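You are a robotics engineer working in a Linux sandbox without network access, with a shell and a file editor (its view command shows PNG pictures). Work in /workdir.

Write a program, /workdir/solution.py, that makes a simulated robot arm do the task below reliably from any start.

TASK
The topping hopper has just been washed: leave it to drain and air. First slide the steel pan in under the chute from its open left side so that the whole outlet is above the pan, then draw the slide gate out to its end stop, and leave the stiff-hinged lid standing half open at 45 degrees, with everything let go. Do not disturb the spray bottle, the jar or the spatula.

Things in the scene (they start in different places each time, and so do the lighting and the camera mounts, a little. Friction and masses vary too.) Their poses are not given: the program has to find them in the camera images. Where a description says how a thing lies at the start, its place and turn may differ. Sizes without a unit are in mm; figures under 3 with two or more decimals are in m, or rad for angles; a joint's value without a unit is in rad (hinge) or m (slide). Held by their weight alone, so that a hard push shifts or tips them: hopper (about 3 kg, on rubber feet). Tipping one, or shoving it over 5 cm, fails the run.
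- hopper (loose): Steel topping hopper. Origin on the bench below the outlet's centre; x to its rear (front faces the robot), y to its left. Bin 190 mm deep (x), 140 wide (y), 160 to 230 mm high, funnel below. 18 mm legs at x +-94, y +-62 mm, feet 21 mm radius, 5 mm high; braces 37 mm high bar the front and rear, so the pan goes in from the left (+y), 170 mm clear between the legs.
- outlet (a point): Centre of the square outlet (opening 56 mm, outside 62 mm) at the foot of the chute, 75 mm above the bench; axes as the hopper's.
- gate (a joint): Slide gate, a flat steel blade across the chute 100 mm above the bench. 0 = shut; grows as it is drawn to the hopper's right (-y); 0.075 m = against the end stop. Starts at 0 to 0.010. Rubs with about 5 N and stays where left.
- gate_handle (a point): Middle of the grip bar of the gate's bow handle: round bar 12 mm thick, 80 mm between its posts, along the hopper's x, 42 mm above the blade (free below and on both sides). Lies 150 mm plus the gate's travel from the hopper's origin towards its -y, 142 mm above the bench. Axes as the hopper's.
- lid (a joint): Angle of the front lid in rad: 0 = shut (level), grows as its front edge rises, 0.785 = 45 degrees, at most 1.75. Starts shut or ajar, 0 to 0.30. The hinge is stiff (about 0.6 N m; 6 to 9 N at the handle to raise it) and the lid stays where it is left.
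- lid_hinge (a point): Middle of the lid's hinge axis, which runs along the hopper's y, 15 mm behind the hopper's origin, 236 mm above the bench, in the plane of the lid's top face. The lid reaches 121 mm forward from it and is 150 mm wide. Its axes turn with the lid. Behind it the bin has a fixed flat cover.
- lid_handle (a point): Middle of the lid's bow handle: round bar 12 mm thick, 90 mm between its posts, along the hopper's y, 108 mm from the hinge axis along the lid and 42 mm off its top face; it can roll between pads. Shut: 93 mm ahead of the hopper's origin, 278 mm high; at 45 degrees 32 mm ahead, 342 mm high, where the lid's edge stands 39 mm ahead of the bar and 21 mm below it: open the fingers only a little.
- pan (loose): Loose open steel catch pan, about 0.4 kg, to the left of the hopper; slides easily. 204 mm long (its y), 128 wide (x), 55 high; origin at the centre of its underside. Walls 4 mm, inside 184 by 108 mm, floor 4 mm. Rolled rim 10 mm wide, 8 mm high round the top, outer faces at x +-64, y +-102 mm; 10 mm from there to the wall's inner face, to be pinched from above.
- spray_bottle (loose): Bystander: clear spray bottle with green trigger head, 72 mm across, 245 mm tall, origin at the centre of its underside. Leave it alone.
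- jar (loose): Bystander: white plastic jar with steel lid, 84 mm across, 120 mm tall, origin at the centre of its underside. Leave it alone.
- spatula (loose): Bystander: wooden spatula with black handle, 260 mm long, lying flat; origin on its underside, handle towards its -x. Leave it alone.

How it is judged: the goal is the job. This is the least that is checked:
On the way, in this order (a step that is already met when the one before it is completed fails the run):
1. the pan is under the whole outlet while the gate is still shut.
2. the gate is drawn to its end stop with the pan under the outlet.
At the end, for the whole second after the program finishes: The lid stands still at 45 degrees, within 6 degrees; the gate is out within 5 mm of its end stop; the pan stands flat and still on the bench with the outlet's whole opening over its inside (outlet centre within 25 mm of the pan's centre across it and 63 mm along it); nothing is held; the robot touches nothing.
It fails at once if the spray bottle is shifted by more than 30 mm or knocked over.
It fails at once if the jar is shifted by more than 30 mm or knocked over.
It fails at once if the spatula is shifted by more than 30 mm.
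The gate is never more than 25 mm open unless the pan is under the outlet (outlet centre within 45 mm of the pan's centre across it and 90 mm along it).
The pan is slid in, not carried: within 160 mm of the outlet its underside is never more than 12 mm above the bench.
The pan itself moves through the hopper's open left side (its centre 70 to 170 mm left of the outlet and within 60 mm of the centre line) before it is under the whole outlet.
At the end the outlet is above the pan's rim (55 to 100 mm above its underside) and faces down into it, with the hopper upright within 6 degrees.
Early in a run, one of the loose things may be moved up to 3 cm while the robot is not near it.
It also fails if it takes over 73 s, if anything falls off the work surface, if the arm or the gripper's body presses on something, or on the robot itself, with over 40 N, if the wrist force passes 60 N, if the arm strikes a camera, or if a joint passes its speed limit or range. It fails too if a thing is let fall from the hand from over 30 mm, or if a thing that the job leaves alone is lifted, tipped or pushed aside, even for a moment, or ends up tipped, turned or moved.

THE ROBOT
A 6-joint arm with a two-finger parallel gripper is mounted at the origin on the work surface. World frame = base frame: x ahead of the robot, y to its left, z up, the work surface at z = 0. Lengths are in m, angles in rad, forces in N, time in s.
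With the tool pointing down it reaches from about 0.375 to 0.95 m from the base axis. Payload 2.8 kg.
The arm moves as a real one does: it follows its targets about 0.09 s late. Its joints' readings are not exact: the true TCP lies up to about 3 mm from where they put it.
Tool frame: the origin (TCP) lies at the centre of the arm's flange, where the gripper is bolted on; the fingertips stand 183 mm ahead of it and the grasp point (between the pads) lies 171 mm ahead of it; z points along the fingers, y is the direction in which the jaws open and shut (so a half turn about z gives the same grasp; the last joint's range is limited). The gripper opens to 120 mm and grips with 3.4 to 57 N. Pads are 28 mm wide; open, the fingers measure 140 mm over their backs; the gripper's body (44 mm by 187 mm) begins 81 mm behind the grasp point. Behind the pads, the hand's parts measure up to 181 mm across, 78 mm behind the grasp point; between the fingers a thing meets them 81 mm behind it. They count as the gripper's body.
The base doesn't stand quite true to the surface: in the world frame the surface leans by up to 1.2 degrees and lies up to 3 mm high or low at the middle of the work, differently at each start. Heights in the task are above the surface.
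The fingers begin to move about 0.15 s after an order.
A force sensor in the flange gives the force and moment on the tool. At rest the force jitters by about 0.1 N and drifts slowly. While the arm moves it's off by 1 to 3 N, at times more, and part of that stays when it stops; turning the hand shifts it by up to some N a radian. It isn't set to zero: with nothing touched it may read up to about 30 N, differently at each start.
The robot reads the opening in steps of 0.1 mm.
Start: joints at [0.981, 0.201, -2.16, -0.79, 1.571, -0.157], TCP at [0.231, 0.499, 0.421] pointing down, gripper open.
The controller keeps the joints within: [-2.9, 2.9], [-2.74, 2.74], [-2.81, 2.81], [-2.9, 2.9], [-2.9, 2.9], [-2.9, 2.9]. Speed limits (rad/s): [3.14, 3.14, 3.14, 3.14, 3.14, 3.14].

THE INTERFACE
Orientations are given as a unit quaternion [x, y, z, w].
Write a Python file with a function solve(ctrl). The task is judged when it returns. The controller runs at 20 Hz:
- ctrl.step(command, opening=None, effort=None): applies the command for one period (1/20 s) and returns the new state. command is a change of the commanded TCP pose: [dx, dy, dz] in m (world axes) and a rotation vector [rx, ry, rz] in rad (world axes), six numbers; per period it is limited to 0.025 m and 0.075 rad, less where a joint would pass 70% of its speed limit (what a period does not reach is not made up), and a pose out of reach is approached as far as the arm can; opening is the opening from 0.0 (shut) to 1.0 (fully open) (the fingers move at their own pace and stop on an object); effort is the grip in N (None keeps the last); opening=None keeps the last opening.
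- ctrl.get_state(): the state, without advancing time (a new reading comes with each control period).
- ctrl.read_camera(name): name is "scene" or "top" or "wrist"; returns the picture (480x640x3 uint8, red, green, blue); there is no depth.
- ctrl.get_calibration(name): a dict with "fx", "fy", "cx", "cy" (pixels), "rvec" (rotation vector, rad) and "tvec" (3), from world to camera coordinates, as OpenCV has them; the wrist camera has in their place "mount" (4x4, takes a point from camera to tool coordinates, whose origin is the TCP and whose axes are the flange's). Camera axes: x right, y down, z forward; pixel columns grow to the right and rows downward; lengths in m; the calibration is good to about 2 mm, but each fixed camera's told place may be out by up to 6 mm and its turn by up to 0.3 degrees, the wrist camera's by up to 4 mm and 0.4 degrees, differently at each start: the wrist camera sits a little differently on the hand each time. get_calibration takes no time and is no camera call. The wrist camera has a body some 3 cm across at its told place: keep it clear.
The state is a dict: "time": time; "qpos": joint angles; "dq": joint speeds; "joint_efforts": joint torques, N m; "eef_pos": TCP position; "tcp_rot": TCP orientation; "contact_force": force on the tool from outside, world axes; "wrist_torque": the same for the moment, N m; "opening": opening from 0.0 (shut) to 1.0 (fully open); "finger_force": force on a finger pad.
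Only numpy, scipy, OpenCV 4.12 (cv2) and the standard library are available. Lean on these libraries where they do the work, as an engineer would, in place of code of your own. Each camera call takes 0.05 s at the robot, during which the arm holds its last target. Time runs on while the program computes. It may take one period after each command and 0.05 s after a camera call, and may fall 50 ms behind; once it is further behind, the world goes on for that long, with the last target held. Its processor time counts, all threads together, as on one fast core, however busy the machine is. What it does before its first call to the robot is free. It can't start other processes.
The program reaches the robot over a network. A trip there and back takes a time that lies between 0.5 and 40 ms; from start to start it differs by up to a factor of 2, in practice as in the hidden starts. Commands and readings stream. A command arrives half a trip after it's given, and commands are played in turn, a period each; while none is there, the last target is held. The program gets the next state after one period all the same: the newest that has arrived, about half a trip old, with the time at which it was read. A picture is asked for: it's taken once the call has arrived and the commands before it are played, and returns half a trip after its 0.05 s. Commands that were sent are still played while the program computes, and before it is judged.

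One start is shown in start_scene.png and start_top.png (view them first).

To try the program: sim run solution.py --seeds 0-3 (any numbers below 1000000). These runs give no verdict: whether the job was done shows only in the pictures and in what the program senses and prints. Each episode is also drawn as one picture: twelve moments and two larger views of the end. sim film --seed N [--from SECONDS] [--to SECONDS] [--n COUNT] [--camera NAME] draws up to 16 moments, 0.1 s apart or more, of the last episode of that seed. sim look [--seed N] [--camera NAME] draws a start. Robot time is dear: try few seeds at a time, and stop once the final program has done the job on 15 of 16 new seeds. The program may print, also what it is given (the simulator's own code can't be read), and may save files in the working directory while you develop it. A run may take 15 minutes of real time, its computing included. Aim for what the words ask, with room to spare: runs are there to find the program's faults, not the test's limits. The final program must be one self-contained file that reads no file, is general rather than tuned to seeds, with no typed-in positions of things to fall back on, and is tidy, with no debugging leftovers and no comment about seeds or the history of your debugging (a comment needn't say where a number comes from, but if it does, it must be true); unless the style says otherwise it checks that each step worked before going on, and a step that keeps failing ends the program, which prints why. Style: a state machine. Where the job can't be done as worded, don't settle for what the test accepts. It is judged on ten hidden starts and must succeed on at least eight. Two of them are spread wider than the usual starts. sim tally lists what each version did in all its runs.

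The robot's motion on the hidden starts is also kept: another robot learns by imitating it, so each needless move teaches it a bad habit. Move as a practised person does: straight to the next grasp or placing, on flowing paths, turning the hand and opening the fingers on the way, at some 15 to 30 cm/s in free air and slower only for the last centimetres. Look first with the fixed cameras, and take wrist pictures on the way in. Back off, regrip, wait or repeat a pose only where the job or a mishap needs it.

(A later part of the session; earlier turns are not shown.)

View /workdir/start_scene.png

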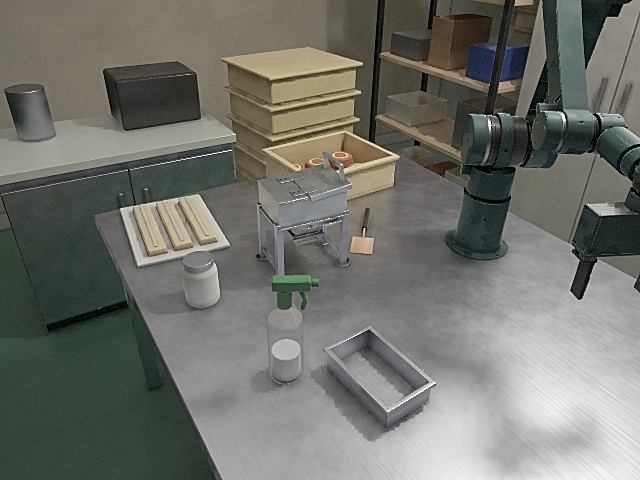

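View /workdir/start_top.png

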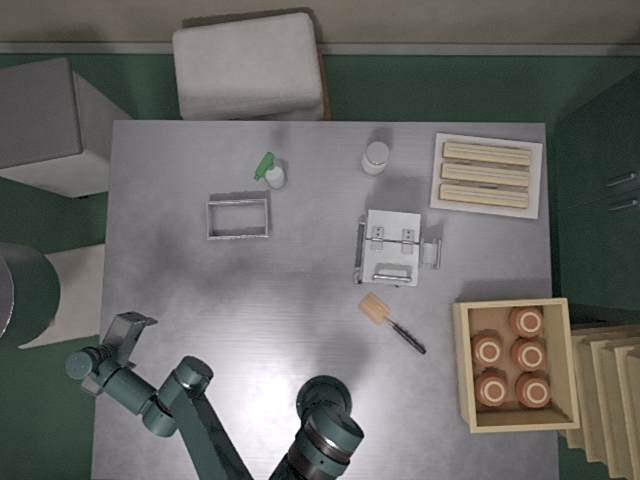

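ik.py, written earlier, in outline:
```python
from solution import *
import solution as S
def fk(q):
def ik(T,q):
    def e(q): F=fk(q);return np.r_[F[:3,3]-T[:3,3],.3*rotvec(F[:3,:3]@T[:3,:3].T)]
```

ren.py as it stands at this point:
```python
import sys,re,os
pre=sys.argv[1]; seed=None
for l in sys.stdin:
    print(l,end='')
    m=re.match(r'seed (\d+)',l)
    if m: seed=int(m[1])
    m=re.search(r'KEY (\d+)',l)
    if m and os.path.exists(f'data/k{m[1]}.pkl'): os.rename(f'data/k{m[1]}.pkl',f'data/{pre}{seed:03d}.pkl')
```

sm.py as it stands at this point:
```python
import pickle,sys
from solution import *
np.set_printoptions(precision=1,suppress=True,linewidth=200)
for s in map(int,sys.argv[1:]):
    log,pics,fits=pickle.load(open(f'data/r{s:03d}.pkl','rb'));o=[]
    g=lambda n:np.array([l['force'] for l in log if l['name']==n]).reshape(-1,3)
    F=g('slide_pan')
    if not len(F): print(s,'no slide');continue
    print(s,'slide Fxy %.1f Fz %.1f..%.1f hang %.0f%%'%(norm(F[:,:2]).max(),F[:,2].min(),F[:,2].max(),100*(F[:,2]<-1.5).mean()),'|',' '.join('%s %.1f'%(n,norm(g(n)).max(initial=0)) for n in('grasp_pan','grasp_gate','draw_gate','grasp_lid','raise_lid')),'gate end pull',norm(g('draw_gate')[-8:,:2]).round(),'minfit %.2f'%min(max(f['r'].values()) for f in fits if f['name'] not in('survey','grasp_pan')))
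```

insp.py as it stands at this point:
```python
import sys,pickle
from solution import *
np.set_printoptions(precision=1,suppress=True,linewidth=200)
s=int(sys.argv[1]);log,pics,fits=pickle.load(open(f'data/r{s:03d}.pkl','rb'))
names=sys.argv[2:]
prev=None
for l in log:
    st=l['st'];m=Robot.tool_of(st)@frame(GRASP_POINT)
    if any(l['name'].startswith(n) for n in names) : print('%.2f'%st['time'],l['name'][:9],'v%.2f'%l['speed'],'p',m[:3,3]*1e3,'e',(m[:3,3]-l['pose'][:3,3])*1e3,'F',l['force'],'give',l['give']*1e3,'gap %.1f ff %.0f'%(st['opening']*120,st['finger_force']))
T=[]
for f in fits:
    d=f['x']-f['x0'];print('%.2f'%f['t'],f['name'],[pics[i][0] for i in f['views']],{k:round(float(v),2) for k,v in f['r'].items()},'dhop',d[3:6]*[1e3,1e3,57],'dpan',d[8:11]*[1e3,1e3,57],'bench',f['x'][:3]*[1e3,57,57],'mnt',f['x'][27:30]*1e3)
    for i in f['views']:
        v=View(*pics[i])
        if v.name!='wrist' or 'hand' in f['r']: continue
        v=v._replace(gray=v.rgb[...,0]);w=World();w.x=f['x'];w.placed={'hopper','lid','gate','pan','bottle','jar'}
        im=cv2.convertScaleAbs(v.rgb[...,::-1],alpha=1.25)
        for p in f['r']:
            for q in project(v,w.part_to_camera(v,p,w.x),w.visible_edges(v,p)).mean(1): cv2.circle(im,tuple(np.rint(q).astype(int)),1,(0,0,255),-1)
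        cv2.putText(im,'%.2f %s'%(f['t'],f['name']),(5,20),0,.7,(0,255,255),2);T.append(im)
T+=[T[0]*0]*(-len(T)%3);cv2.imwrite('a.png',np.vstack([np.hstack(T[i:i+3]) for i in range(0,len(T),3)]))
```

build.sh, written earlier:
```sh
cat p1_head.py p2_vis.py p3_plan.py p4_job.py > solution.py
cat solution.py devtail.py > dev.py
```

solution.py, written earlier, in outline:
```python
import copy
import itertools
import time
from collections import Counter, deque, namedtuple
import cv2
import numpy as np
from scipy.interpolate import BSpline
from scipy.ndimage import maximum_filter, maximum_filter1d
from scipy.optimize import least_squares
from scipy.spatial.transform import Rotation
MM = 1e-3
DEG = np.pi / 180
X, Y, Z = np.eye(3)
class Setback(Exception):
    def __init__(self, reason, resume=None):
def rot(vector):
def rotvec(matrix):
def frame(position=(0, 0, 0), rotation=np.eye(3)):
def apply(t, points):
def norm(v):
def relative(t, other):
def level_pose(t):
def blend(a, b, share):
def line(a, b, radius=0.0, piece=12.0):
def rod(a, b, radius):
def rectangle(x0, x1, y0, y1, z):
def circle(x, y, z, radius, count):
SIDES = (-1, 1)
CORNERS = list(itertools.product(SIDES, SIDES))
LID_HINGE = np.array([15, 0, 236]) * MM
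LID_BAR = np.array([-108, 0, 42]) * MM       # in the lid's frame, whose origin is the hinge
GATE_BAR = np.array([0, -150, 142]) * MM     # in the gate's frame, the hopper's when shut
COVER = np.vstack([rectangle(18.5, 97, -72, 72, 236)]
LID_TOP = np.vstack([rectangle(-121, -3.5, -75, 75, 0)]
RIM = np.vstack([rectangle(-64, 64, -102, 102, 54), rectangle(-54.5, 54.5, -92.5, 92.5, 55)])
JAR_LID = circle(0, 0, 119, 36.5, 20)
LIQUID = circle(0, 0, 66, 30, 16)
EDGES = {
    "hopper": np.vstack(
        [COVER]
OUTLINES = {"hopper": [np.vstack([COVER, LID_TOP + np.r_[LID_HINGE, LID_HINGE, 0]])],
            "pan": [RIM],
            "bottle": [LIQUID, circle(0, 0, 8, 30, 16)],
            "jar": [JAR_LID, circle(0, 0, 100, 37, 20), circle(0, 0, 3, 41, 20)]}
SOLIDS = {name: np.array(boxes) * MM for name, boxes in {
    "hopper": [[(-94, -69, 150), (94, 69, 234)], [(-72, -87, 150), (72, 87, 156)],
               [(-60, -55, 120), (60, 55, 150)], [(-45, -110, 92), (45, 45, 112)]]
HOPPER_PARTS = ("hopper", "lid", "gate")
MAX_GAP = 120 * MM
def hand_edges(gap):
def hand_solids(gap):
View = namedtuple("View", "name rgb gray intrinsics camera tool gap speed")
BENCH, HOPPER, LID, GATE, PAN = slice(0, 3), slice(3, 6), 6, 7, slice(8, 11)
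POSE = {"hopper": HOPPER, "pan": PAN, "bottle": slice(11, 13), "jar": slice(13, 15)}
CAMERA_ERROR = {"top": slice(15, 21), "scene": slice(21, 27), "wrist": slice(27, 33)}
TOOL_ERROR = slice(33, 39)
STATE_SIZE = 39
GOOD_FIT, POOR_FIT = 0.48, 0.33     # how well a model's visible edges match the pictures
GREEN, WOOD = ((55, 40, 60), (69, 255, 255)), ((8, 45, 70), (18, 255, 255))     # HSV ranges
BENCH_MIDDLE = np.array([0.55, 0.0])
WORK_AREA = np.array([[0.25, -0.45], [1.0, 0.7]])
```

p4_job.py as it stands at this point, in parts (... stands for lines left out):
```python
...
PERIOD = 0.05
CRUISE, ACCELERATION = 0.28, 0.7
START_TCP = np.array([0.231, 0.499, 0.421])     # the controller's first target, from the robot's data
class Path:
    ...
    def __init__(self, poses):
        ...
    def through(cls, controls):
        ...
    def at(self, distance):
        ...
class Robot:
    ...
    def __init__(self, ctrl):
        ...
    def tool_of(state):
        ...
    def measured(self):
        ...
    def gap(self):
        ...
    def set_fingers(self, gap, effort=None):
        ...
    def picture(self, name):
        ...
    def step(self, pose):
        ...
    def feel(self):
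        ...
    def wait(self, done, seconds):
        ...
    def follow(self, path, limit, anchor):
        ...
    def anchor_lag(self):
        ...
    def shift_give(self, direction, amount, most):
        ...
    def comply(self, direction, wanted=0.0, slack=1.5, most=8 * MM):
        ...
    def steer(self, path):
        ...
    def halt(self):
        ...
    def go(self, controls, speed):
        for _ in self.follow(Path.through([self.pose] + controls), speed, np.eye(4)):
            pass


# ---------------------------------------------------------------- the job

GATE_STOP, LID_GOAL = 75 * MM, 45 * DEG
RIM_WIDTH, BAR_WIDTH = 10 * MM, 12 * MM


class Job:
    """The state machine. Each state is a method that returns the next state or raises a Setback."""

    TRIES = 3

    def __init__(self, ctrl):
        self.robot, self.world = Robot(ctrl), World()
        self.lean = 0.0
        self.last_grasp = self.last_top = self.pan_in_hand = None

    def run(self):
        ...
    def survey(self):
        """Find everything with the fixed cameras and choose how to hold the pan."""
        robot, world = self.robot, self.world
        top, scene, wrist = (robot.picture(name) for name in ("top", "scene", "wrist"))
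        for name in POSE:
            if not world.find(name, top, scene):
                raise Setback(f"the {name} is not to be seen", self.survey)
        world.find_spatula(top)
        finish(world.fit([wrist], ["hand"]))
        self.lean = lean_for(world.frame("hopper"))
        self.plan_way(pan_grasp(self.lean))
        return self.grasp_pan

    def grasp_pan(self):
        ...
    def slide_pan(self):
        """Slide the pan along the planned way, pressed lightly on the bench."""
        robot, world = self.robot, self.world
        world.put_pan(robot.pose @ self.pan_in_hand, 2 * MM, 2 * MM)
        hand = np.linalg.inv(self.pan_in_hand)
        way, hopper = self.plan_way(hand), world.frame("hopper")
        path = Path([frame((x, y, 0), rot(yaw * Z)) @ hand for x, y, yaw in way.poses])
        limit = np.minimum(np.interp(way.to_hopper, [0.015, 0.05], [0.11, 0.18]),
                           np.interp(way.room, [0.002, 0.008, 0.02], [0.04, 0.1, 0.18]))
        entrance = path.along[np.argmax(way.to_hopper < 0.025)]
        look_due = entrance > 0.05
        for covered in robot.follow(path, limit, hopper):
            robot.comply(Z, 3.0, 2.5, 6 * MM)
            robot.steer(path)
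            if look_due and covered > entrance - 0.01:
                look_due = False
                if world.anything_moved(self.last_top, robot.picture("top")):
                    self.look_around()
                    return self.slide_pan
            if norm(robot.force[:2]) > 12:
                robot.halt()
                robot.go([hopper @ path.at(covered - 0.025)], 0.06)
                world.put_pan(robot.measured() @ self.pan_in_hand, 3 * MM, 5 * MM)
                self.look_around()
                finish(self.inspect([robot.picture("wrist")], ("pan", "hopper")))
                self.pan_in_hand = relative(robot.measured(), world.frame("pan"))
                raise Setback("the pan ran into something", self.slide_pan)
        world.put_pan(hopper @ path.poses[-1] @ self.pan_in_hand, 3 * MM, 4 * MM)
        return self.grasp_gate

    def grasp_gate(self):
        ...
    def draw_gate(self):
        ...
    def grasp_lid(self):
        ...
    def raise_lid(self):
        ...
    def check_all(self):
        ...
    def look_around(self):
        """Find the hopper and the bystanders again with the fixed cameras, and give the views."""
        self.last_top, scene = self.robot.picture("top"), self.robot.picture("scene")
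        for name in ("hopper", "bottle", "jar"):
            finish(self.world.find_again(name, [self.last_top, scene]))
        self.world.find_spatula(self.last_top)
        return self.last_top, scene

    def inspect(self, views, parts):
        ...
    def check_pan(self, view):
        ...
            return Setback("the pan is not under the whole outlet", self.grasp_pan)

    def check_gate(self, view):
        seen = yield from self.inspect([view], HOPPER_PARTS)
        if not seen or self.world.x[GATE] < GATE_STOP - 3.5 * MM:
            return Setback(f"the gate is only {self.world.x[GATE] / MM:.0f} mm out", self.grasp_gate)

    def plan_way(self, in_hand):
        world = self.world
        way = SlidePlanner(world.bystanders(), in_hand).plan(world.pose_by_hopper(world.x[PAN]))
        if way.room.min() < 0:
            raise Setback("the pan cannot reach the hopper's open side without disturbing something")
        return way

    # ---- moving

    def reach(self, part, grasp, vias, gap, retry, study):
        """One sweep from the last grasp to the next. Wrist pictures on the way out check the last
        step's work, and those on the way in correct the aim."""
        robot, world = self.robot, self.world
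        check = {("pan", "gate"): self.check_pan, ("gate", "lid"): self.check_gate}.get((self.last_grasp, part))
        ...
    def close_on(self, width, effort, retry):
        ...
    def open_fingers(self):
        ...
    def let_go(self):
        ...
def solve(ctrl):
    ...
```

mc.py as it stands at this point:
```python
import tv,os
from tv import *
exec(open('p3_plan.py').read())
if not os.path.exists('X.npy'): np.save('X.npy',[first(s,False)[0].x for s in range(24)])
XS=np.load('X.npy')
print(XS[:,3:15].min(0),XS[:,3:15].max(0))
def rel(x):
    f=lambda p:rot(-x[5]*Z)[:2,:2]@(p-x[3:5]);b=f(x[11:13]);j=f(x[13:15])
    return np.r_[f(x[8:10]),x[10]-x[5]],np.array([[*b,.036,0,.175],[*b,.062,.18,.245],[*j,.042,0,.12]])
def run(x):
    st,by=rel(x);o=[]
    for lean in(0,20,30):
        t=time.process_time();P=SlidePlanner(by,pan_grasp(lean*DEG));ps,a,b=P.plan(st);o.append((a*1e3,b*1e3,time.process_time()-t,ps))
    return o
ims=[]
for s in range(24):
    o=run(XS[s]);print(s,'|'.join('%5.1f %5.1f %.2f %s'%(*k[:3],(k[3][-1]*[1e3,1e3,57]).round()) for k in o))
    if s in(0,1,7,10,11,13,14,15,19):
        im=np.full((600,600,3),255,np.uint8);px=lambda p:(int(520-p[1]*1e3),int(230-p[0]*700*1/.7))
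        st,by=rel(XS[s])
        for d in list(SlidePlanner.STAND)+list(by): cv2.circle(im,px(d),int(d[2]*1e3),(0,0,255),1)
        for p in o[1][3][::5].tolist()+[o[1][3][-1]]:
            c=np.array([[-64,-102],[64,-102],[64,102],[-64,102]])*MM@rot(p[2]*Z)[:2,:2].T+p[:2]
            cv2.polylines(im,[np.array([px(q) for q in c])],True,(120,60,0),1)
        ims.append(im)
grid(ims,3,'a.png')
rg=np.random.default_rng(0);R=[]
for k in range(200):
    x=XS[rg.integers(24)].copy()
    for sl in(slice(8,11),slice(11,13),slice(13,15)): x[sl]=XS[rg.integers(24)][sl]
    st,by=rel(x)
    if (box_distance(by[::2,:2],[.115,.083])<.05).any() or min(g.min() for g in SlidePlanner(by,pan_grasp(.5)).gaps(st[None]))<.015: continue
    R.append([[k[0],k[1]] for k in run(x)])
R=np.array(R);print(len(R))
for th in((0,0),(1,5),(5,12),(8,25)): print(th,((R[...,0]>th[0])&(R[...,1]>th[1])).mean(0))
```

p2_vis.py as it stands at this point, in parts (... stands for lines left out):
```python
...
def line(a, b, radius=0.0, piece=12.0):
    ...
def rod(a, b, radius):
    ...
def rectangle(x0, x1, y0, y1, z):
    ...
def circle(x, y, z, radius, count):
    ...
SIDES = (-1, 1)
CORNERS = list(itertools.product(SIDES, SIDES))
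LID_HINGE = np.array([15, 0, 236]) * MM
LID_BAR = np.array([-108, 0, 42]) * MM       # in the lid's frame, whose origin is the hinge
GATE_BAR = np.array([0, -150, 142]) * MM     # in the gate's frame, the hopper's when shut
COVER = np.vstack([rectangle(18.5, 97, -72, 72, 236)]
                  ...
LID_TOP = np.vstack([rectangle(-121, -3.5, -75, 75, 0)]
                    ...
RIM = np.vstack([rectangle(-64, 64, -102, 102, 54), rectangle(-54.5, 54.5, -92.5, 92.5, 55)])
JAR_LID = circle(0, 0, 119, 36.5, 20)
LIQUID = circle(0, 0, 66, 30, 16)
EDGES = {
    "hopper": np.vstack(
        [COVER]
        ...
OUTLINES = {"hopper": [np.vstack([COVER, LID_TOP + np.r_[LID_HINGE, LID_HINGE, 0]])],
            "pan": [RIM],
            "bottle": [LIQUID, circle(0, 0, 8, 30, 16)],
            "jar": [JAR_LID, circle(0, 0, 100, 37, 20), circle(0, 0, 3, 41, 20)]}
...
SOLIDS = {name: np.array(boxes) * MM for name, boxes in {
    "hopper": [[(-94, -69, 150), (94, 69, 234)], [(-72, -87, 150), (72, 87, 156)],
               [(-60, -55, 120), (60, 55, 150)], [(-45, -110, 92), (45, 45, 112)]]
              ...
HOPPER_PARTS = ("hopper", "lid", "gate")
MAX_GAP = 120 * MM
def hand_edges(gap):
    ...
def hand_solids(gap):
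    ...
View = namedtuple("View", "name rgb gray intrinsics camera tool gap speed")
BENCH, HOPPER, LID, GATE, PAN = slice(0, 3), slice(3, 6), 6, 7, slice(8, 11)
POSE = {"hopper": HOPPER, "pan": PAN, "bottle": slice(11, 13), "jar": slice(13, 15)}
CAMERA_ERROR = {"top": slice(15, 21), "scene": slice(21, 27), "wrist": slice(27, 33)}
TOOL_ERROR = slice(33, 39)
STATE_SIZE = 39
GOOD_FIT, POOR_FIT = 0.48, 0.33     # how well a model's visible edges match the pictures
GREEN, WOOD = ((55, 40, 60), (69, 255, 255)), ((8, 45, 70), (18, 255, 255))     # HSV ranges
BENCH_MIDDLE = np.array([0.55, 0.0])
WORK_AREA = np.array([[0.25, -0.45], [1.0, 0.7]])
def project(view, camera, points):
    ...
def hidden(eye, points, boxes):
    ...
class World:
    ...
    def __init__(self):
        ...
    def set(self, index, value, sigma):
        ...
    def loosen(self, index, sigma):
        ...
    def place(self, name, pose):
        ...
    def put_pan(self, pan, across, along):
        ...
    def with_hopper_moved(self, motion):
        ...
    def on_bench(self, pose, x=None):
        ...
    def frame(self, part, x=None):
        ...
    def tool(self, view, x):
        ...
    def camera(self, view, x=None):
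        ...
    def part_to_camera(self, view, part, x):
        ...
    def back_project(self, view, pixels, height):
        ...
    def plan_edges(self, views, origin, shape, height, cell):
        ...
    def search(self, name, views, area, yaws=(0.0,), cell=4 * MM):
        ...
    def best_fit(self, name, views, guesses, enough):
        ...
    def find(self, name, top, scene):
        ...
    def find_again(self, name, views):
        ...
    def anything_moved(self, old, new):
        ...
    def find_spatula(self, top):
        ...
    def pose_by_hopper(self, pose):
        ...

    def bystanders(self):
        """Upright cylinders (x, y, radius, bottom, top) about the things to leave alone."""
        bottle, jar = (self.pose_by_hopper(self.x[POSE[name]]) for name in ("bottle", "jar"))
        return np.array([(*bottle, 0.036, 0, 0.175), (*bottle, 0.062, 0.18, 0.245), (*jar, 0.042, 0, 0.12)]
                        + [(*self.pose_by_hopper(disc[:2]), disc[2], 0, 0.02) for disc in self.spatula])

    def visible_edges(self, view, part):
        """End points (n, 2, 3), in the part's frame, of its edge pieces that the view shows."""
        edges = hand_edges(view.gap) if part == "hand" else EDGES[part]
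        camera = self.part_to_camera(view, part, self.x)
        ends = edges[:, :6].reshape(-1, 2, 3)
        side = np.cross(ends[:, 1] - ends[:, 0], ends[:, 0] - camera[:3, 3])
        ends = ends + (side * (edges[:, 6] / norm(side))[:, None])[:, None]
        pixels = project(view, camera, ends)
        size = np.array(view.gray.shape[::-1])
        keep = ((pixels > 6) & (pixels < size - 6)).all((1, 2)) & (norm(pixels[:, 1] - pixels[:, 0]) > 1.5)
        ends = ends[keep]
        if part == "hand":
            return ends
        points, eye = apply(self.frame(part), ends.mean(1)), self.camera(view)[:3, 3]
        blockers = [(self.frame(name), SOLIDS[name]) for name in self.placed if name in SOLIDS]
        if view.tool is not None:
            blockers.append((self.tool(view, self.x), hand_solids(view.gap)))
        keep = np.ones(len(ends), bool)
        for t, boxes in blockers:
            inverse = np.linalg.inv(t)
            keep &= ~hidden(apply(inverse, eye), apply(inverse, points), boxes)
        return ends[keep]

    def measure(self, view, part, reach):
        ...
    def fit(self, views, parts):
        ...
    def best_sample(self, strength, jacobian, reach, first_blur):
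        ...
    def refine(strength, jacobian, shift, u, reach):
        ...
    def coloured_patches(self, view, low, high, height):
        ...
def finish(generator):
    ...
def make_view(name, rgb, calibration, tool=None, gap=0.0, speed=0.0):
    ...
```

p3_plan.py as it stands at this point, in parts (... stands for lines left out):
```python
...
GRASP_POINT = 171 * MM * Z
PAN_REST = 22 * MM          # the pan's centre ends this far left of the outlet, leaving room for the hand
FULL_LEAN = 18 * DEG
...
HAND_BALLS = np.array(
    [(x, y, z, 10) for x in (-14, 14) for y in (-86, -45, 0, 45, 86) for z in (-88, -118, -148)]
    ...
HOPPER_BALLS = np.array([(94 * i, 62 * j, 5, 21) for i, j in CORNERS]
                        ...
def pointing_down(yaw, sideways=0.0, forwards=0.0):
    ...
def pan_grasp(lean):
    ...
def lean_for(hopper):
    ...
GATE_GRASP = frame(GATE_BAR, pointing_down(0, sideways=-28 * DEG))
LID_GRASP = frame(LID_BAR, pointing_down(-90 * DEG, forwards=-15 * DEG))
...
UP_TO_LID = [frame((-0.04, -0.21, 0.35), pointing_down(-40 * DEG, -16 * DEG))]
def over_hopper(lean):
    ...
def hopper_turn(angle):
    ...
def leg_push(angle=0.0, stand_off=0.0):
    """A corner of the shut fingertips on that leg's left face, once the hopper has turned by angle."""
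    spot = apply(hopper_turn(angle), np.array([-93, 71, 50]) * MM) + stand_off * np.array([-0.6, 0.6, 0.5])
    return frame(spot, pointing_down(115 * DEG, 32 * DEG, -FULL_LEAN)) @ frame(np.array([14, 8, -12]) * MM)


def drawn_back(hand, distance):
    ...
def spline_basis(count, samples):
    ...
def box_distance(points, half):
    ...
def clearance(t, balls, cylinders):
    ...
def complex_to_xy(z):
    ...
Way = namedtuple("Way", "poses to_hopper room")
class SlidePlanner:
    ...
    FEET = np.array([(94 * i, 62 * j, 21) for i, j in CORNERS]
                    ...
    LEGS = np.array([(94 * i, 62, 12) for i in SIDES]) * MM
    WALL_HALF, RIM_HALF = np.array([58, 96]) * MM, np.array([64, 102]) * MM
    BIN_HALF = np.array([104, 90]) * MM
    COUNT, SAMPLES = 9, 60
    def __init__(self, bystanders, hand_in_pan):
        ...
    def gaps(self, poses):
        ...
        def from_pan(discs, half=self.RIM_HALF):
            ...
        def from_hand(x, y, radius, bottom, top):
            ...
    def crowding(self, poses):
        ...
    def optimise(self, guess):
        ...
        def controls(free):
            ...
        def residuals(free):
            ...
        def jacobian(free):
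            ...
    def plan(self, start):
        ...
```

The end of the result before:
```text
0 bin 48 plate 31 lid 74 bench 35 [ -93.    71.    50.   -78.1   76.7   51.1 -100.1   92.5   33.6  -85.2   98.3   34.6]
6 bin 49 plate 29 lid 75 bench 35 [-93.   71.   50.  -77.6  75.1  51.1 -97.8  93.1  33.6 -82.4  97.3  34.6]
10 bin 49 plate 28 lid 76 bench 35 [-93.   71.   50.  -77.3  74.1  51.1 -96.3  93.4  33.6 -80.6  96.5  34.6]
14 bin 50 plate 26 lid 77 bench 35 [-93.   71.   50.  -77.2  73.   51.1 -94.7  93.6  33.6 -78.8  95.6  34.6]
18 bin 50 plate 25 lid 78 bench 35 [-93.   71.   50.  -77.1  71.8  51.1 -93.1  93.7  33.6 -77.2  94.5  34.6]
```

```bash
cd /workdir && sed -i 's/np.array(\[-93, 71, 50\])/np.array([-96, 71, 50])/' p3_plan.py && python3 - <<'E'
p=open('p4_job.py').read()
def rep(a,b):
    global p
    assert p.count(a)==1,a
    p=p.replace(a,b)
rep('''        self.lean = lean_for(world.frame("hopper"))
        self.plan_way(pan_grasp(self.lean))
        return self.grasp_pan
''','''        return self.choose_start()

    def make_room(self):
        """Something stands in the pan's way: turn the hopper's open side from it by pushing on a leg."""
        robot, world = self.robot, self.world
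        self.let_go()
        robot.set_fingers(0.0, 40)
        robot.go([world.frame("hopper") @ leg_push(0, d) for d in (0.22, 0.12, 0.05)], CRUISE)
        self.look_around()
        finish(self.inspect([robot.picture("wrist")], HOPPER_PARTS))
        angle = self.plan_turn()
        if angle:
            hopper = world.frame("hopper")
            path = Path.through([relative(hopper, robot.pose), frame(18 * MM * Y) @ leg_push()]
                                + [leg_push(a) for a in np.linspace(0, angle + 1 * DEG, 6)])
            robot.touching = True
            for _ in robot.follow(path, 0.05, hopper):
                if norm(robot.force) > 35:
                    robot.halt()
                    break
            robot.go([frame(hopper[:3, :3] @ (-0.03, 0.04, 0.04)) @ robot.pose], 0.15)
            robot.touching = False
            self.turned += angle
            world.x = world.with_hopper_moved(hopper_turn(angle)).x
            world.loosen(HOPPER, [5 * MM, 5 * MM, 3 * DEG])
            self.look_around()
        return self.choose_start()
''')
rep('''        way, hopper = self.plan_way(hand), world.frame("hopper")
''','''        way, hopper = plan_way(world, hand), world.frame("hopper")
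        if self.must_make_room(way, 2 * MM):
            return self.make_room
''')
old=p[p.index('    def plan_way(self, in_hand):'):p.index('    # ---- moving')]
rep(old,'''    # ---- planning

    def choose_start(self):
        self.lean = lean_for(self.world.frame("hopper"))
        return self.make_room if self.must_make_room(plan_way(self.world), 3 * MM) else self.grasp_pan

    def must_make_room(self, way, wanted):
        if way.room.min() < wanted and self.plan_turn():
            return True
        if way.room.min() < 0:
            raise Setback("the pan cannot reach the hopper's open side without disturbing something")
        return False

    def plan_turn(self):
        """The least turn of the hopper that lets the pan in easily, or else the one that helps most.
        Zero if no turn helps that keeps the hopper and the hand clear of everything."""
        world = self.world
        things, pan = world.bystanders(), world.pan_discs()
        needed = np.minimum(clearance(np.eye(4), HOPPER_BALLS, things), 15 * MM) - 1 * MM
        best, most_room = 0.0, max(plan_way(world).room.min() + 1 * MM, 0.0)
        for angle in np.arange(6 * DEG, MOST_TURN - self.turned + 1e-6, 4 * DEG):
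            hands = leg_push(0, 0.05), leg_push(), leg_push(angle)
            if (most_room > 6 * MM or (clearance(hopper_turn(angle), HOPPER_BALLS, things) < needed).any()
                    or min(clearance(hand, HAND_BALLS, np.vstack([things, pan])).min() for hand in hands) < 5 * MM):
                break
            room = plan_way(world.with_hopper_moved(hopper_turn(angle))).room.min()
            if room > most_room:
                best, most_room = angle, room
        return best

''')
rep('''        self.lean = 0.0
''','''        self.lean = self.turned = 0.0
''')
rep('''RIM_WIDTH, BAR_WIDTH = 10 * MM, 12 * MM
''','''RIM_WIDTH, BAR_WIDTH = 10 * MM, 12 * MM
MOST_TURN = 18 * DEG        # of the hopper, to make room; this shifts it by less than 4 cm
''')
rep('''        self.last_top, scene = self.robot.picture("top"), self.robot.picture("scene")
''','''        for _ in range(self.TRIES):
            earlier, scene, self.last_top = (self.robot.picture(name) for name in ("top", "scene", "top"))
            if not self.world.anything_moved(earlier, self.last_top):
                break
''')
open('p4_job.py','w').write(p)
p=open('p3_plan.py').read()
p=p.rstrip('\n')+'''


def plan_way(world, hand_in_pan=None):
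    """The pan's way in, for the hand where it holds the pan or else where it would take it."""
    if hand_in_pan is None:
        hand_in_pan = pan_grasp(lean_for(world.frame("hopper")))
    return SlidePlanner(world.bystanders(), hand_in_pan).plan(world.pose_by_hopper(world.x[PAN]))


'''
open('p3_plan.py','w').write(p)
p=open('p2_vis.py').read()
rep('''    def visible_edges(self''','''    def pan_discs(self):
        """The pan as two such cylinders."""
        centres = apply(relative(self.frame("hopper"), self.frame("pan")), 0.051 * np.array([-Y, Y]))
        return np.array([(x, y, 0.082, 0, 0.055) for x, y, _ in centres])

    def visible_edges(self''')
open('p2_vis.py','w').write(p)
E
sh build.sh; cat > mr2.py <<'E'
import pickle,time
from solution import *
from ik import fk,ik
np.set_printoptions(precision=1,suppress=True,linewidth=200)
XS=pickle.load(open('XS.pkl','rb'))
for s in (1,10,11,19,24,28):
    w=World();w.x=XS[s].copy();j=Job.__new__(Job);j.world=w;j.turned=0;t=time.time();a=j.plan_turn();t=time.time()-t
    H=w.frame('hopper');q=np.array([0.981,0.201,-2.16,-0.79,1.571,-0.157])
    P=Path.through([fk(q)@frame(GRASP_POINT)]+[H@leg_push(0,d) for d in(.22,.12,.05)])
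    th=np.vstack([w.bystanders(),w.pan_discs()])
    cl=lambda P:np.min([clearance(relative(H,p),HAND_BALLS,th) for p in P.poses],0)*1e3
    p0=frame(H[:3,:3]@(-.03,.04,.04))@H@leg_push(a);G=w.frame('pan')@pan_grasp(FULL_LEAN)
    P2=Path.through([p0]+[drawn_back(G,d) for d in (.13,.07,.03,0)])
    Q=[]
    for T in list(P.poses[::10])+[H@leg_push(),H@leg_push(a)]+list(P2.poses[::10]): q,e=ik(T@frame(-GRASP_POINT),q);Q.append(q)
    print(s,'turn %.0f %.2fs'%(a/DEG,t),'len %.2f %.2f'%(P.length,P2.length),cl(P),cl(P2)[:3],np.min(Q,0),np.max(Q,0))
E
OPENBLAS_NUM_THREADS=1 python3 mr2.py
```

```text
1 turn 10 0.69s len 0.55 0.38 [ 64.4  41.7 359.2   6.1  52.8] [ 83.3  57.4 352.8] [ 0.1  0.2 -2.2 -1.7  0.9 -1.7] [ 1.   0.9 -2.1 -0.7  1.6 -0.2]
10 turn 10 0.48s len 0.67 0.56 [134.8 100.6  67.9  82.5 112.3] [170.3 138.9  92. ] [-0.1  0.2 -2.4 -1.6  0.9 -1.6] [ 1.   0.9 -2.1 -0.7  1.6 -0.2]
11 turn 0 1.05s len 0.65 0.63 [ 70.1  22.7  50.5 110.6 132.3] [69.6 30.7 64.1] [ 0.   0.2 -2.2 -1.1  0.9 -1.2] [ 1.   0.9 -1.7 -0.3  1.6 -0.1]
19 turn 6 0.43s len 0.51 0.49 [ 57.7  32.  257.3  68.1 119.5] [ 72.8  45.4 262.7] [ 0.2  0.2 -2.2 -1.2  1.  -1.2] [ 1.   0.8 -1.7 -0.5  1.6 -0.2]
24 turn 10 0.52s len 0.64 0.44 [ 63.   34.5 120.7  41.4  91.7] [ 76.1  50.  135.1] [-0.1  0.2 -2.3 -1.8  0.9 -1.7] [ 1.   1.  -1.9 -0.7  1.6 -0.2]
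28 turn 14 0.79s len 0.49 0.46 [ 68.4  45.4 343.7  54.4  88.6] [ 92.3  66.3 326.2] [ 0.3  0.2 -2.2 -1.2  0.9 -1.2] [ 1.1  0.9 -1.8 -0.5  1.6 -0.2]
```

```bash
cd /workdir && sed -i 's/stand_off \* np.array(\[-0.6, 0.6, 0.5\])/stand_off * np.array([-0.6, 0.55, 0.7])/' p3_plan.py && python3 - <<'E'
p=open('p4_job.py').read()
def rep(a,b):
    global p
    assert p.count(a)==1,a
    p=p.replace(a,b)
old=p[p.index('            hands = leg_push(0, 0.05)'):p.index('            if room > most_room:')]
rep(old,'''            after = world.with_hopper_moved(hopper_turn(angle))
            to_hand = min(clearance(hand, HAND_BALLS, np.vstack([things, pan])).min()
                          for hand in (leg_push(0, 0.05), leg_push(), leg_push(angle)))
            if (most_room > 6 * MM or to_hand < 5 * MM
                    or (clearance(hopper_turn(angle), HOPPER_BALLS, things) < needed).any()
                    or norm(after.x[HOPPER][:2] - self.hopper_home) > MOST_SHIFT):
                break
            room = plan_way(after).room.min()
''')
rep('''MOST_TURN = 18 * DEG        # of the hopper, to make room; this shifts it by less than 4 cm
''','''MOST_TURN, MOST_SHIFT = 18 * DEG, 40 * MM       # of the hopper, when room must be made for the pan
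''')
rep('''        finish(world.fit([wrist], ["hand"]))
''','''        finish(world.fit([wrist], ["hand"]))
        self.hopper_home = world.x[HOPPER][:2].copy()
''')
rep("self.last_grasp = self.last_top = self.pan_in_hand = None","self.last_grasp = self.last_top = self.pan_in_hand = self.hopper_home = None")
open('p4_job.py','w').write(p)
E
sh build.sh; sed -i 's/j.turned=0;/j.turned=0;j.hopper_home=w.x[3:5].copy();/; s/(.22,.12,.05)/(.22,.12,.05)/' mr2.py; OPENBLAS_NUM_THREADS=1 python3 mr2.py; sim run dev.py --seeds 1,28 2>&1 | python3 ren.py r
```

```text
1 turn 10 0.67s len 0.55 0.38 [ 64.6  39.3 357.6  16.2  74.3] [ 83.3  57.4 352.8] [ 0.1  0.2 -2.2 -1.7  0.9 -1.7] [ 1.   0.9 -2.1 -0.6  1.6 -0.2]
10 turn 10 0.44s len 0.67 0.56 [143.7 105.   72.  110.  137.4] [170.3 138.9  92. ] [-0.1  0.1 -2.4 -1.6  0.9 -1.6] [ 1.   0.9 -2.1 -0.6  1.6 -0.2]
11 turn 0 1.05s len 0.66 0.63 [ 79.3  30.4  57.3 135.3 154.1] [69.6 30.7 64.1] [ 0.   0.2 -2.2 -1.1  0.9 -1.2] [ 1.   0.9 -1.7 -0.3  1.6 -0.1]
19 turn 6 0.38s len 0.52 0.49 [ 59.1  32.9 257.9  92.7 137.4] [ 72.8  45.4 262.7] [ 0.2  0.2 -2.2 -1.2  1.  -1.2] [ 1.   0.8 -1.7 -0.5  1.6 -0.2]
24 turn 10 0.58s len 0.65 0.44 [ 64.9  35.8 123.7  59.1 102. ] [ 76.1  50.  135.1] [-0.1  0.1 -2.3 -1.8  0.9 -1.7] [ 1.   1.  -1.9 -0.6  1.6 -0.2]
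28 turn 14 0.66s len 0.49 0.46 [ 68.4  43.  341.8  73.8 114.8] [ 92.3  66.3 326.2] [ 0.3  0.2 -2.2 -1.2  0.9 -1.2] [ 1.1  0.9 -1.8 -0.5  1.6 -0.2]
seed 1: ran (28.83 s, 2.71 s of it while the program computed)
  peaks (forces smoothed over 0.04 s; joint_speed as a share of its limit): {'wrist_N': 24.19, 'joint_speed': 0.49}
  printed:
       0.00 survey     hop [0. 0.] 0.0 z0.0 lid 8.6 gate 5.0 pan [0. 0. 0.] by [0. 0. 0. 0.] gap 120.0
       1.23 make_room  hop [679.6 -25.4] -5.8 z-3.3 lid 10.5 gate 3.4 pan [-199.6  234.3    2.1] by [  45.5  195.3  198.3 -150.6] gap 120.0
       7.93 grasp_pan  hop [667.6 -57.1] -1.8 z-3.7 lid 10.0 gate 3.1 pan [-171.6  277.1   -1.9] by [  70.4  220.7  198.5 -135.1] gap 0.5
      11.30 slide_pan  hop [670.4 -61.3] -1.8 z-1.2 lid 9.9 gate 3.0 pan [-171.6  276.6   -1.9] by [  70.1  220.5  198.7 -135.5] gap 10.7
      14.72 grasp_gate hop [670.4 -61.3] -1.8 z-1.2 lid 9.9 gate 3.0 pan [ 1.9 25.7 -0.9] by [  70.1  220.5  198.7 -135.5] gap 10.7
      19.86 draw_gate  hop [667.3 -61.8] -1.9 z-1.5 lid 12.5 gate -0.9 pan [ 5.6 28.2 -0.5] by [  72.5  221.4  202.  -134.5] gap 11.4
      21.11 grasp_lid  hop [667.3 -61.8] -1.9 z-1.5 lid 12.5 gate 72.9 pan [ 5.6 28.2 -0.5] by [  72.5  221.4  202.  -134.5] gap 11.4
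      24.90 raise_lid  hop [667.3 -60.2] -2.3 z-2.1 lid 9.9 gate 76.2 pan [ 5.2 26.5 -0.1] by [  70.7  220.1  202.8 -134.8] gap 11.3
      26.30 check_all  hop [667.3 -60.2] -2.3 z-2.1 lid 44.1 gate 76.2 pan [ 5.2 26.5 -0.1] by [  70.7  220.1  202.8 -134.8] gap 11.3
    Done: pan 4 mm across and 27 mm along from the outlet, gate at 76.7 mm, lid at 45.3 degrees.
    KEY 13380034
seed 28: ran (28.02 s, 1.97 s of it while the program computed)
  peaks (forces smoothed over 0.04 s; joint_speed as a share of its limit): {'wrist_N': 23.65, 'joint_speed': 0.54}
  printed:
       0.00 survey     hop [0. 0.] 0.0 z0.0 lid 8.6 gate 5.0 pan [0. 0. 0.] by [0. 0. 0. 0.] gap 120.0
       1.02 make_room  hop [671.2  72.8] -18.9 z1.1 lid 9.6 gate 2.5 pan [-337.6  217.4   37. ] by [  49.7  184.   156.6 -171.5] gap 120.0
       7.17 grasp_pan  hop [643.4  47.5] -10.2 z3.8 lid 9.6 gate 2.8 pan [-275.5  294.    28.3] by [ 102.   202.3  153.7 -164.2] gap 0.5
      10.73 slide_pan  hop [645.1  44.3] -10.2 z5.7 lid 9.7 gate 3.2 pan [-274.8  292.4   28. ] by [ 101.5  202.   154.  -164.8] gap 10.7
      14.00 grasp_gate hop [645.1  44.3] -10.2 z5.7 lid 9.7 gate 3.2 pan [ 1.2 25.3 -2. ] by [ 101.5  202.   154.  -164.8] gap 10.7
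      19.12 draw_gate  hop [644.   43.3] -10.6 z5.5 lid 8.5 gate 7.3 pan [ 1.1 27.2 -1.7] by [ 101.2  203.8  156.2 -162.7] gap 11.4
      20.38 grasp_lid  hop [644.   43.3] -10.6 z5.5 lid 8.5 gate 74.2 pan [ 1.1 27.2 -1.7] by [ 101.2  203.8  156.2 -162.7] gap 11.4
      24.15 raise_lid  hop [644.1  43.3] -10.4 z4.9 lid 9.4 gate 75.5 pan [ 1.2 27.2 -1.9] by [ 101.9  203.5  155.5 -163.3] gap 11.3
      25.55 check_all  hop [644.1  43.3] -10.4 z4.9 lid 44.0 gate 75.5 pan [ 1.2 27.2 -1.9] by [ 101.9  203.5  155.5 -163.3] gap 11.3
    Done: pan 1 mm across and 27 mm along from the outlet, gate at 76.2 mm, lid at 44.6 degrees.
    KEY 13403285
seed 1 drawn, picture: /workdir/pics/film_43_1.png
seed 28 drawn, picture: /workdir/pics/film_43_28.png
2 run
```

```bash
cd /workdir && export OPENBLAS_NUM_THREADS=1; python3 sm.py 1 28; for s in 28 1; do python3 insp.py $s make | awk '(NR>50 && NR%2==1 && !/dhop/) || /make_room \[/' | cut -c1-190; done; sim film --seed 1 --from 4.5 --to 8 --n 8 --camera scene
```

```text
1 slide Fxy 4.3 Fz -2.9..14.6 hang 10% | grasp_pan 5.5 grasp_gate 6.8 draw_gate 9.3 grasp_lid 9.5 raise_lid 10.9 gate end pull [6. 5. 5. 5. 5. 6. 8. 9.] minfit 0.26
28 slide Fxy 4.8 Fz -2.5..13.0 hang 5% | grasp_pan 6.5 grasp_gate 6.8 draw_gate 9.6 grasp_lid 11.0 raise_lid 12.3 gate end pull [ 6.  6.  6.  6.  6.  5.  8. 10.] minfit 0.26
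4.31 make_room v0.05 p [592.7 219.9  80.6] e [-0.8  1.6  2.2] F [-1.1 -0.2  0.4] give [0. 0. 0.] gap 0.5 ff 0
4.41 make_room v0.05 p [593.9 216.6  76.7] e [-0.8  1.5  1.9] F [-0.9 -1.4  0.7] give [0. 0. 0.] gap 0.5 ff 0
4.51 make_room v0.05 p [595.1 213.3  73.1] e [-0.7  1.7  1.8] F [-1.  -0.2  0.5] give [0. 0. 0.] gap 0.5 ff 0
4.61 make_room v0.05 p [596.1 209.9  69.6] e [-0.7  1.8  1.7] F [-1.6 -0.4 -0.2] give [0. 0. 0.] gap 0.5 ff 0
4.71 make_room v0.05 p [597.1 206.3  66.3] e [-0.7  1.9  1.6] F [-0.9 -0.5  0.8] give [0. 0. 0.] gap 0.5 ff 0
4.81 make_room v0.05 p [597.9 202.6  63. ] e [-0.6  2.   1.6] F [-0.  -0.4  0.6] give [0. 0. 0.] gap 0.5 ff 0
4.91 make_room v0.05 p [598.5 198.7  60. ] e [-0.4  2.1  1.4] F [-0.7  0.4  0.3] give [0. 0. 0.] gap 0.5 ff 0
5.01 make_room v0.05 p [598.6 194.4  57.4] e [-0.2  2.3  1.1] F [-1.3 -0.1 -0.2] give [0. 0. 0.] gap 0.5 ff 0
5.11 make_room v0.05 p [598.1 189.8  55.5] e [0.2 2.3 0.6] F [-0.5 -0.4  0.8] give [0. 0. 0.] gap 0.5 ff 0
5.21 make_room v0.05 p [596.5 185.1  54.6] e [ 0.6  2.2 -0.2] F [-0.7 -0.6  0.2] give [0. 0. 0.] gap 0.5 ff 0
5.31 make_room v0.05 p [593.2 180.4  52.7] e [-0.1  1.8 -2.1] F [ 0.6 -0.2  0.5] give [0. 0. 0.] gap 0.5 ff 1
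5.41 make_room v0.05 p [592.1 179.   53.1] e [ 2.1  4.2 -1.7] F [4.6 4.8 0.5] give [0. 0. 0.] gap 0.5 ff 4
5.51 make_room v0.05 p [588.6 175.3  52.9] e [ 1.8  4.2 -1.9] F [4.7 6.2 1.1] give [0. 0. 0.] gap 0.5 ff 4
5.61 make_room v0.05 p [585.2 171.9  52.9] e [ 1.8  4.5 -1.9] F [5.8 6.9 1. ] give [0. 0. 0.] gap 0.5 ff 4
5.71 make_room v0.05 p [581.9 168.1  52.9] e [ 1.7  4.7 -1.9] F [4.3 6.6 1.3] give [0. 0. 0.] gap 0.5 ff 4
5.81 make_room v0.05 p [578.8 164.3  52.8] e [ 1.6  4.8 -1.9] F [4.8 6.8 1. ] give [0. 0. 0.] gap 0.5 ff 4
5.91 make_room v0.05 p [575.7 160.5  52.8] e [ 1.5  4.9 -2. ] F [3.8 7.3 0.6] give [0. 0. 0.] gap 0.5 ff 4
6.01 make_room v0.05 p [572.7 156.5  52.8] e [ 1.4  5.  -2. ] F [3.7 6.8 1.1] give [0. 0. 0.] gap 0.5 ff 4
6.11 make_room v0.02 p [569.8 152.5  52.7] e [ 1.3  5.  -2. ] F [3.9 7.3 0.7] give [0. 0. 0.] gap 0.5 ff 4
6.21 make_room v0.07 p [567.6 149.6  52.7] e [ 0.1  1.5 -3.1] F [3.5 6.5 1.5] give [0. 0. 0.] gap 0.5 ff 3
6.31 make_room v0.14 p [566.4 149.8  55.1] e [ 1.  -4.9 -6.2] F [ 3.   3.6 -3.5] give [0. 0. 0.] gap 0.5 ff 2
6.41 make_room v0.15 p [563.1 155.6  62.9] e [ 1.2 -9.9 -7.3] F [-0.1 -2.2 -1.3] give [0. 0. 0.] gap 0.5 ff 0
6.51 make_room v0.13 p [558.1 165.6  72. ] e [ -0.3 -11.1  -7.4] F [-0.1 -1.3  0.5] give [0. 0. 0.] gap 0.5 ff 0
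6.61 make_room v0.09 p [554.1 175.7  80.2] e [ -1.3 -10.   -6.7] F [-0.9 -0.1 -0. ] give [0. 0. 0.] gap 0.5 ff 0
6.71 make_room v0.05 p [552.2 183.6  86.8] e [-1.3 -8.3 -5.2] F [-0.  -1.1  0.4] give [0. 0. 0.] gap 0.5 ff 0
3.44 make_room ['top', 'scene'] {'hopper': 0.55, 'lid': 0.69, 'gate': 0.51} dhop [-17.8  -4.8  -0. ] dpan [ 0.1 -0.1 -0. ] bench [ 0.9  0.4 -0.3] mnt [ 1.9  2.  -1.4]
3.44 make_room ['top', 'scene'] {'hopper': 0.54, 'lid': 0.69, 'gate': 0.51} dhop [ 0.1 -1.6 -0.1] dpan [ 0.1  0.2 -0. ] bench [ 0.9  0.4 -0.3] mnt [ 1.9  2.  -1.4]
3.44 make_room ['top', 'scene'] {'hopper': 0.3, 'lid': 0.39, 'gate': 0.46} dhop [-2.8  1.2 -0. ] dpan [ 0.4 -0.4  0. ] bench [ 0.5  0.4 -0.2] mnt [ 1.9  2.  -1.4]
3.44 make_room ['top', 'scene'] {'bottle': 0.58} dhop [0. 0. 0.] dpan [ 0. -0. -0.] bench [ 0.9  0.4 -0.3] mnt [ 1.9  2.  -1.4]
3.44 make_room ['top', 'scene'] {'bottle': 0.32} dhop [ 0.1 -0.1 -0. ] dpan [ 0.2 -0.1  0. ] bench [ 0.9  0.3 -0.3] mnt [ 1.9  2.  -1.4]
3.44 make_room ['top', 'scene'] {'jar': 0.57} dhop [-0.  -0.1 -0. ] dpan [ 0. -0. -0.] bench [ 0.9  0.4 -0.3] mnt [ 1.9  2.  -1.4]
3.44 make_room ['top', 'scene'] {'jar': 0.26} dhop [-0.  0. -0.] dpan [-0.  0. -0.] bench [ 0.9  0.4 -0.3] mnt [ 1.9  2.  -1.4]
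3.73 make_room ['wrist'] {'hopper': 0.41, 'lid': 0.0, 'gate': 0.0} dhop [ 3.  -4.3 -0.4] dpan [ 1.5 -2.1 -0. ] bench [ 3.4  0.5 -0.3] mnt [ 1.9  2.1 -1.4]
6.94 make_room ['top', 'scene'] {'hopper': 0.55, 'lid': 0.69, 'gate': 0.48} dhop [-3.2  1.8 -0.8] dpan [ 0.1 -0.2  0. ] bench [ 3.3  0.5 -0.3] mnt [ 1.9  2.1 -1.4]
6.94 make_room ['top', 'scene'] {'hopper': 0.44, 'lid': 0.47, 'gate': 0.26} dhop [ 4.4 24.6 -0.2] dpan [-0.3 -2.6  0. ] bench [ 2.8  0.4 -0.4] mnt [ 1.9  2.1 -1.4]
6.94 make_room ['top', 'scene'] {'bottle': 0.58} dhop [0. 0. 0.] dpan [ 0.  0. -0.] bench [ 3.3  0.5 -0.3] mnt [ 1.9  2.1 -1.4]
6.94 make_room ['top', 'scene'] {'bottle': 0.31} dhop [ 0.3 -0.2 -0. ] dpan [ 0.3 -0.2 -0. ] bench [ 3.3  0.5 -0.3] mnt [ 1.9  2.1 -1.4]
6.94 make_room ['top', 'scene'] {'jar': 0.57} dhop [-0. -0. -0.] dpan [ 0.  0. -0.] bench [ 3.3  0.5 -0.3] mnt [ 1.9  2.1 -1.4]
6.94 make_room ['top', 'scene'] {'jar': 0.27} dhop [-0.9  0.5 -0. ] dpan [-0.8  0.6 -0. ] bench [ 3.5  0.4 -0.3] mnt [ 1.9  2.1 -1.4]
4.62 make_room v0.05 p [568.2 105.3  85.2] e [-0.7  0.9  1.6] F [-0.3  0.2  0.2] give [0. 0. 0.] gap 0.5 ff 0
4.72 make_room v0.05 p [570.7 103.8  82.6] e [-1.1  1.3  2.6] F [-0.3  0.2  1. ] give [0. 0. 0.] gap 0.5 ff 0
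4.82 make_room v0.05 p [573.2 101.6  78.2] e [-1.5  1.1  1.8] F [-0.   0.5  1.5] give [0. 0. 0.] gap 0.5 ff 0
4.92 make_room v0.05 p [576.   99.5  74.5] e [-1.5  1.1  1.6] F [ 0.5 -0.2  1.6] give [0. 0. 0.] gap 0.5 ff 0
5.02 make_room v0.05 p [578.8  97.4  70.9] e [-1.5  1.1  1.6] F [-0.1 -1.1  1. ] give [0. 0. 0.] gap 0.5 ff 0
5.12 make_room v0.05 p [581.6  95.3  67.5] e [-1.5  1.2  1.6] F [-0.4 -0.2  1.3] give [0. 0. 0.] gap 0.5 ff 0
5.22 make_room v0.05 p [584.3  92.9  64.1] e [-1.5  1.3  1.7] F [-0.2  0.6  1.9] give [0. 0. 0.] gap 0.5 ff 0
5.32 make_room v0.05 p [587.   90.4  60.7] e [-1.4  1.3  1.7] F [-0.   0.8  0.8] give [0. 0. 0.] gap 0.5 ff 0
5.42 make_room v0.05 p [589.5  87.6  57.5] e [-1.4  1.5  1.7] F [-0.2  0.1  1.7] give [0. 0. 0.] gap 0.5 ff 0
5.52 make_room v0.05 p [591.9  84.4  54.4] e [-1.2  1.6  1.6] F [-0.4 -0.1  1.4] give [0. 0. 0.] gap 0.5 ff 0
5.62 make_room v0.05 p [593.8  80.7  51.7] e [-0.9  1.9  1.4] F [1.  0.6 1.6] give [0. 0. 0.] gap 0.5 ff 0
5.72 make_room v0.05 p [594.8  76.1  49.8] e [-0.3  2.1  0.7] F [-0.2 -0.1  0.9] give [0. 0. 0.] gap 0.5 ff 0
5.82 make_room v0.05 p [596.6  71.6  50.5] e [2.6 2.4 1.5] F [-0.3  0.1  0.7] give [0. 0. 0.] gap 0.5 ff 0
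5.92 make_room v0.05 p [596.4  67.1  51.5] e [4.1 2.6 2.5] F [0.8 0.2 1.2] give [0. 0. 0.] gap 0.5 ff 0
6.02 make_room v0.05 p [592.6  62.4  50.4] e [2.6 2.3 1.3] F [-1.1  0.2  0.7] give [0. 0. 0.] gap 0.5 ff 0
6.12 make_room v0.05 p [589.4  58.   50. ] e [1.8 2.3 0.9] F [1.1 0.  1.4] give [0. 0. 0.] gap 0.5 ff 0
6.22 make_room v0.05 p [586.6  53.5  49.8] e [1.4 2.3 0.7] F [-0.2 -0.3  0.9] give [0. 0. 0.] gap 0.5 ff 0
6.32 make_room v0.05 p [584.2  49.1  49.7] e [1.1 2.3 0.5] F [-0.5  0.6  1.1] give [0. 0. 0.] gap 0.5 ff 0
6.42 make_room v0.05 p [583.6  48.   49.9] e [2.7 5.8 0.7] F [3.1 4.9 0.4] give [0. 0. 0.] gap 0.5 ff 5
6.52 make_room v0.05 p [581.4  43.9  49.9] e [2.4 6.3 0.7] F [4.7 9.9 0.7] give [0. 0. 0.] gap 0.5 ff 5
6.62 make_room v0.05 p [579.5  39.9  49.9] e [2.4 6.9 0.7] F [ 3.4 11.2  2.4] give [0. 0. 0.] gap 0.5 ff 5
6.72 make_room v0.00 p [577.5  35.3  49.9] e [2.2 6.5 0.7] F [ 2.1 11.3  4.1] give [0. 0. 0.] gap 0.5 ff 5
6.82 make_room v0.07 p [576.4  32.8  49.9] e [ 1.8  3.  -0.4] F [1.7 9.6 4.2] give [0. 0. 0.] gap 0.5 ff 4
6.92 make_room v0.14 p [573.7  32.3  50.5] e [ 2.5 -3.4 -5.3] F [9.2 8.4 1.3] give [0. 0. 0.] gap 0.5 ff 2
7.02 make_room v0.15 p [566.6  37.1  56.3] e [ 1.1 -8.4 -8.6] F [ 0.3 -1.5  1.3] give [0. 0. 0.] gap 0.5 ff 0
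7.12 make_room v0.13 p [561.5  47.3  66.7] e [ 1.9 -8.1 -7.6] F [ 0.2 -1.4  1. ] give [0. 0. 0.] gap 0.5 ff 0
7.22 make_room v0.09 p [556.6  56.9  76. ] e [ 1.7 -6.7 -5.9] F [-0.4  0.8  0. ] give [0. 0. 0.] gap 0.5 ff 0
7.32 make_room v0.05 p [552.6  64.1  82.7] e [ 0.9 -5.  -4.3] F [ 0.1 -1.2  0.8] give [0. 0. 0.] gap 0.5 ff 0
3.86 make_room ['top', 'scene'] {'hopper': 0.53, 'lid': 0.58, 'gate': 0.57} dhop [-0.1 -0.5  0. ] dpan [-0.3 -0.2  0. ] bench [-2.2 -0.5  0. ] mnt [ 2.8 -1.4 -0.1]
3.86 make_room ['top', 'scene'] {'hopper': 0.31, 'lid': 0.41, 'gate': 0.44} dhop [-3.6 -0.3 -0.6] dpan [ 0.6 -0.1 -0. ] bench [-2.1 -0.5  0.1] mnt [ 2.8 -1.4 -0.1]
3.86 make_room ['top', 'scene'] {'bottle': 0.59} dhop [ 0. -0.  0.] dpan [ 0.1 -0.  -0. ] bench [-2.2 -0.5  0. ] mnt [ 2.8 -1.4 -0.1]
3.86 make_room ['top', 'scene'] {'bottle': 0.26} dhop [-0.4  0.4 -0. ] dpan [-0.3  0.5 -0. ] bench [-2.2 -0.6  0. ] mnt [ 2.8 -1.4 -0.1]
3.86 make_room ['top', 'scene'] {'jar': 0.64} dhop [-0.  -0.1 -0. ] dpan [-0. -0.  0.] bench [-2.3 -0.5  0. ] mnt [ 2.8 -1.4 -0.1]
3.86 make_room ['top', 'scene'] {'jar': 0.64} dhop [0.8 3.  0. ] dpan [0.7 2.8 0. ] bench [-2.3 -0.5  0. ] mnt [ 2.8 -1.4 -0.1]
4.09 make_room ['wrist'] {'hopper': 0.4, 'lid': 0.0, 'gate': 0.0} dhop [-0.3 -6.1 -0.4] dpan [-0.2 -2.6 -0. ] bench [-2.5 -0.6 -0.1] mnt [ 2.5 -1.5 -0.1]
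7.54 make_room ['top', 'scene'] {'hopper': 0.54, 'lid': 0.56, 'gate': 0.54} dhop [-6.3 -5.3 -5.6] dpan [0.2 0.1 0. ] bench [-2.6 -0.6 -0.1] mnt [ 2.6 -1.4 -0.1]
7.54 make_room ['top', 'scene'] {'hopper': 0.53, 'lid': 0.56, 'gate': 0.55} dhop [-3.1  0.3  0.4] dpan [ 0.3 -0.1  0. ] bench [-2.7 -0.6 -0.1] mnt [ 2.5 -1.4 -0.1]
7.54 make_room ['top', 'scene'] {'hopper': 0.32, 'lid': 0.47, 'gate': 0.39} dhop [-10.7   0.2   0.5] dpan [ 1.1 -0.3  0. ] bench [-3.2 -0.5 -0.1] mnt [ 2.5 -1.4 -0.1]
7.54 make_room ['top', 'scene'] {'bottle': 0.59} dhop [0.  0.1 0. ] dpan [ 0.1  0.  -0. ] bench [-2.6 -0.6 -0.1] mnt [ 2.6 -1.4 -0.1]
7.54 make_room ['top', 'scene'] {'bottle': 0.26} dhop [-0.2  0.3  0. ] dpan [-0.2  0.3 -0. ] bench [-2.6 -0.6 -0.1] mnt [ 2.6 -1.4 -0.1]
7.54 make_room ['top', 'scene'] {'jar': 0.65} dhop [ 0. -0.  0.] dpan [-0. -0.  0.] bench [-2.5 -0.6 -0.1] mnt [ 2.6 -1.4 -0.1]
7.54 make_room ['top', 'scene'] {'jar': 0.41} dhop [-2.2  1.2 -0. ] dpan [-2.   1.1 -0. ] bench [-2.1 -0.6 -0.1] mnt [ 2.6 -1.4 -0.1]
picture: /workdir/pics/part_9_1.png
```

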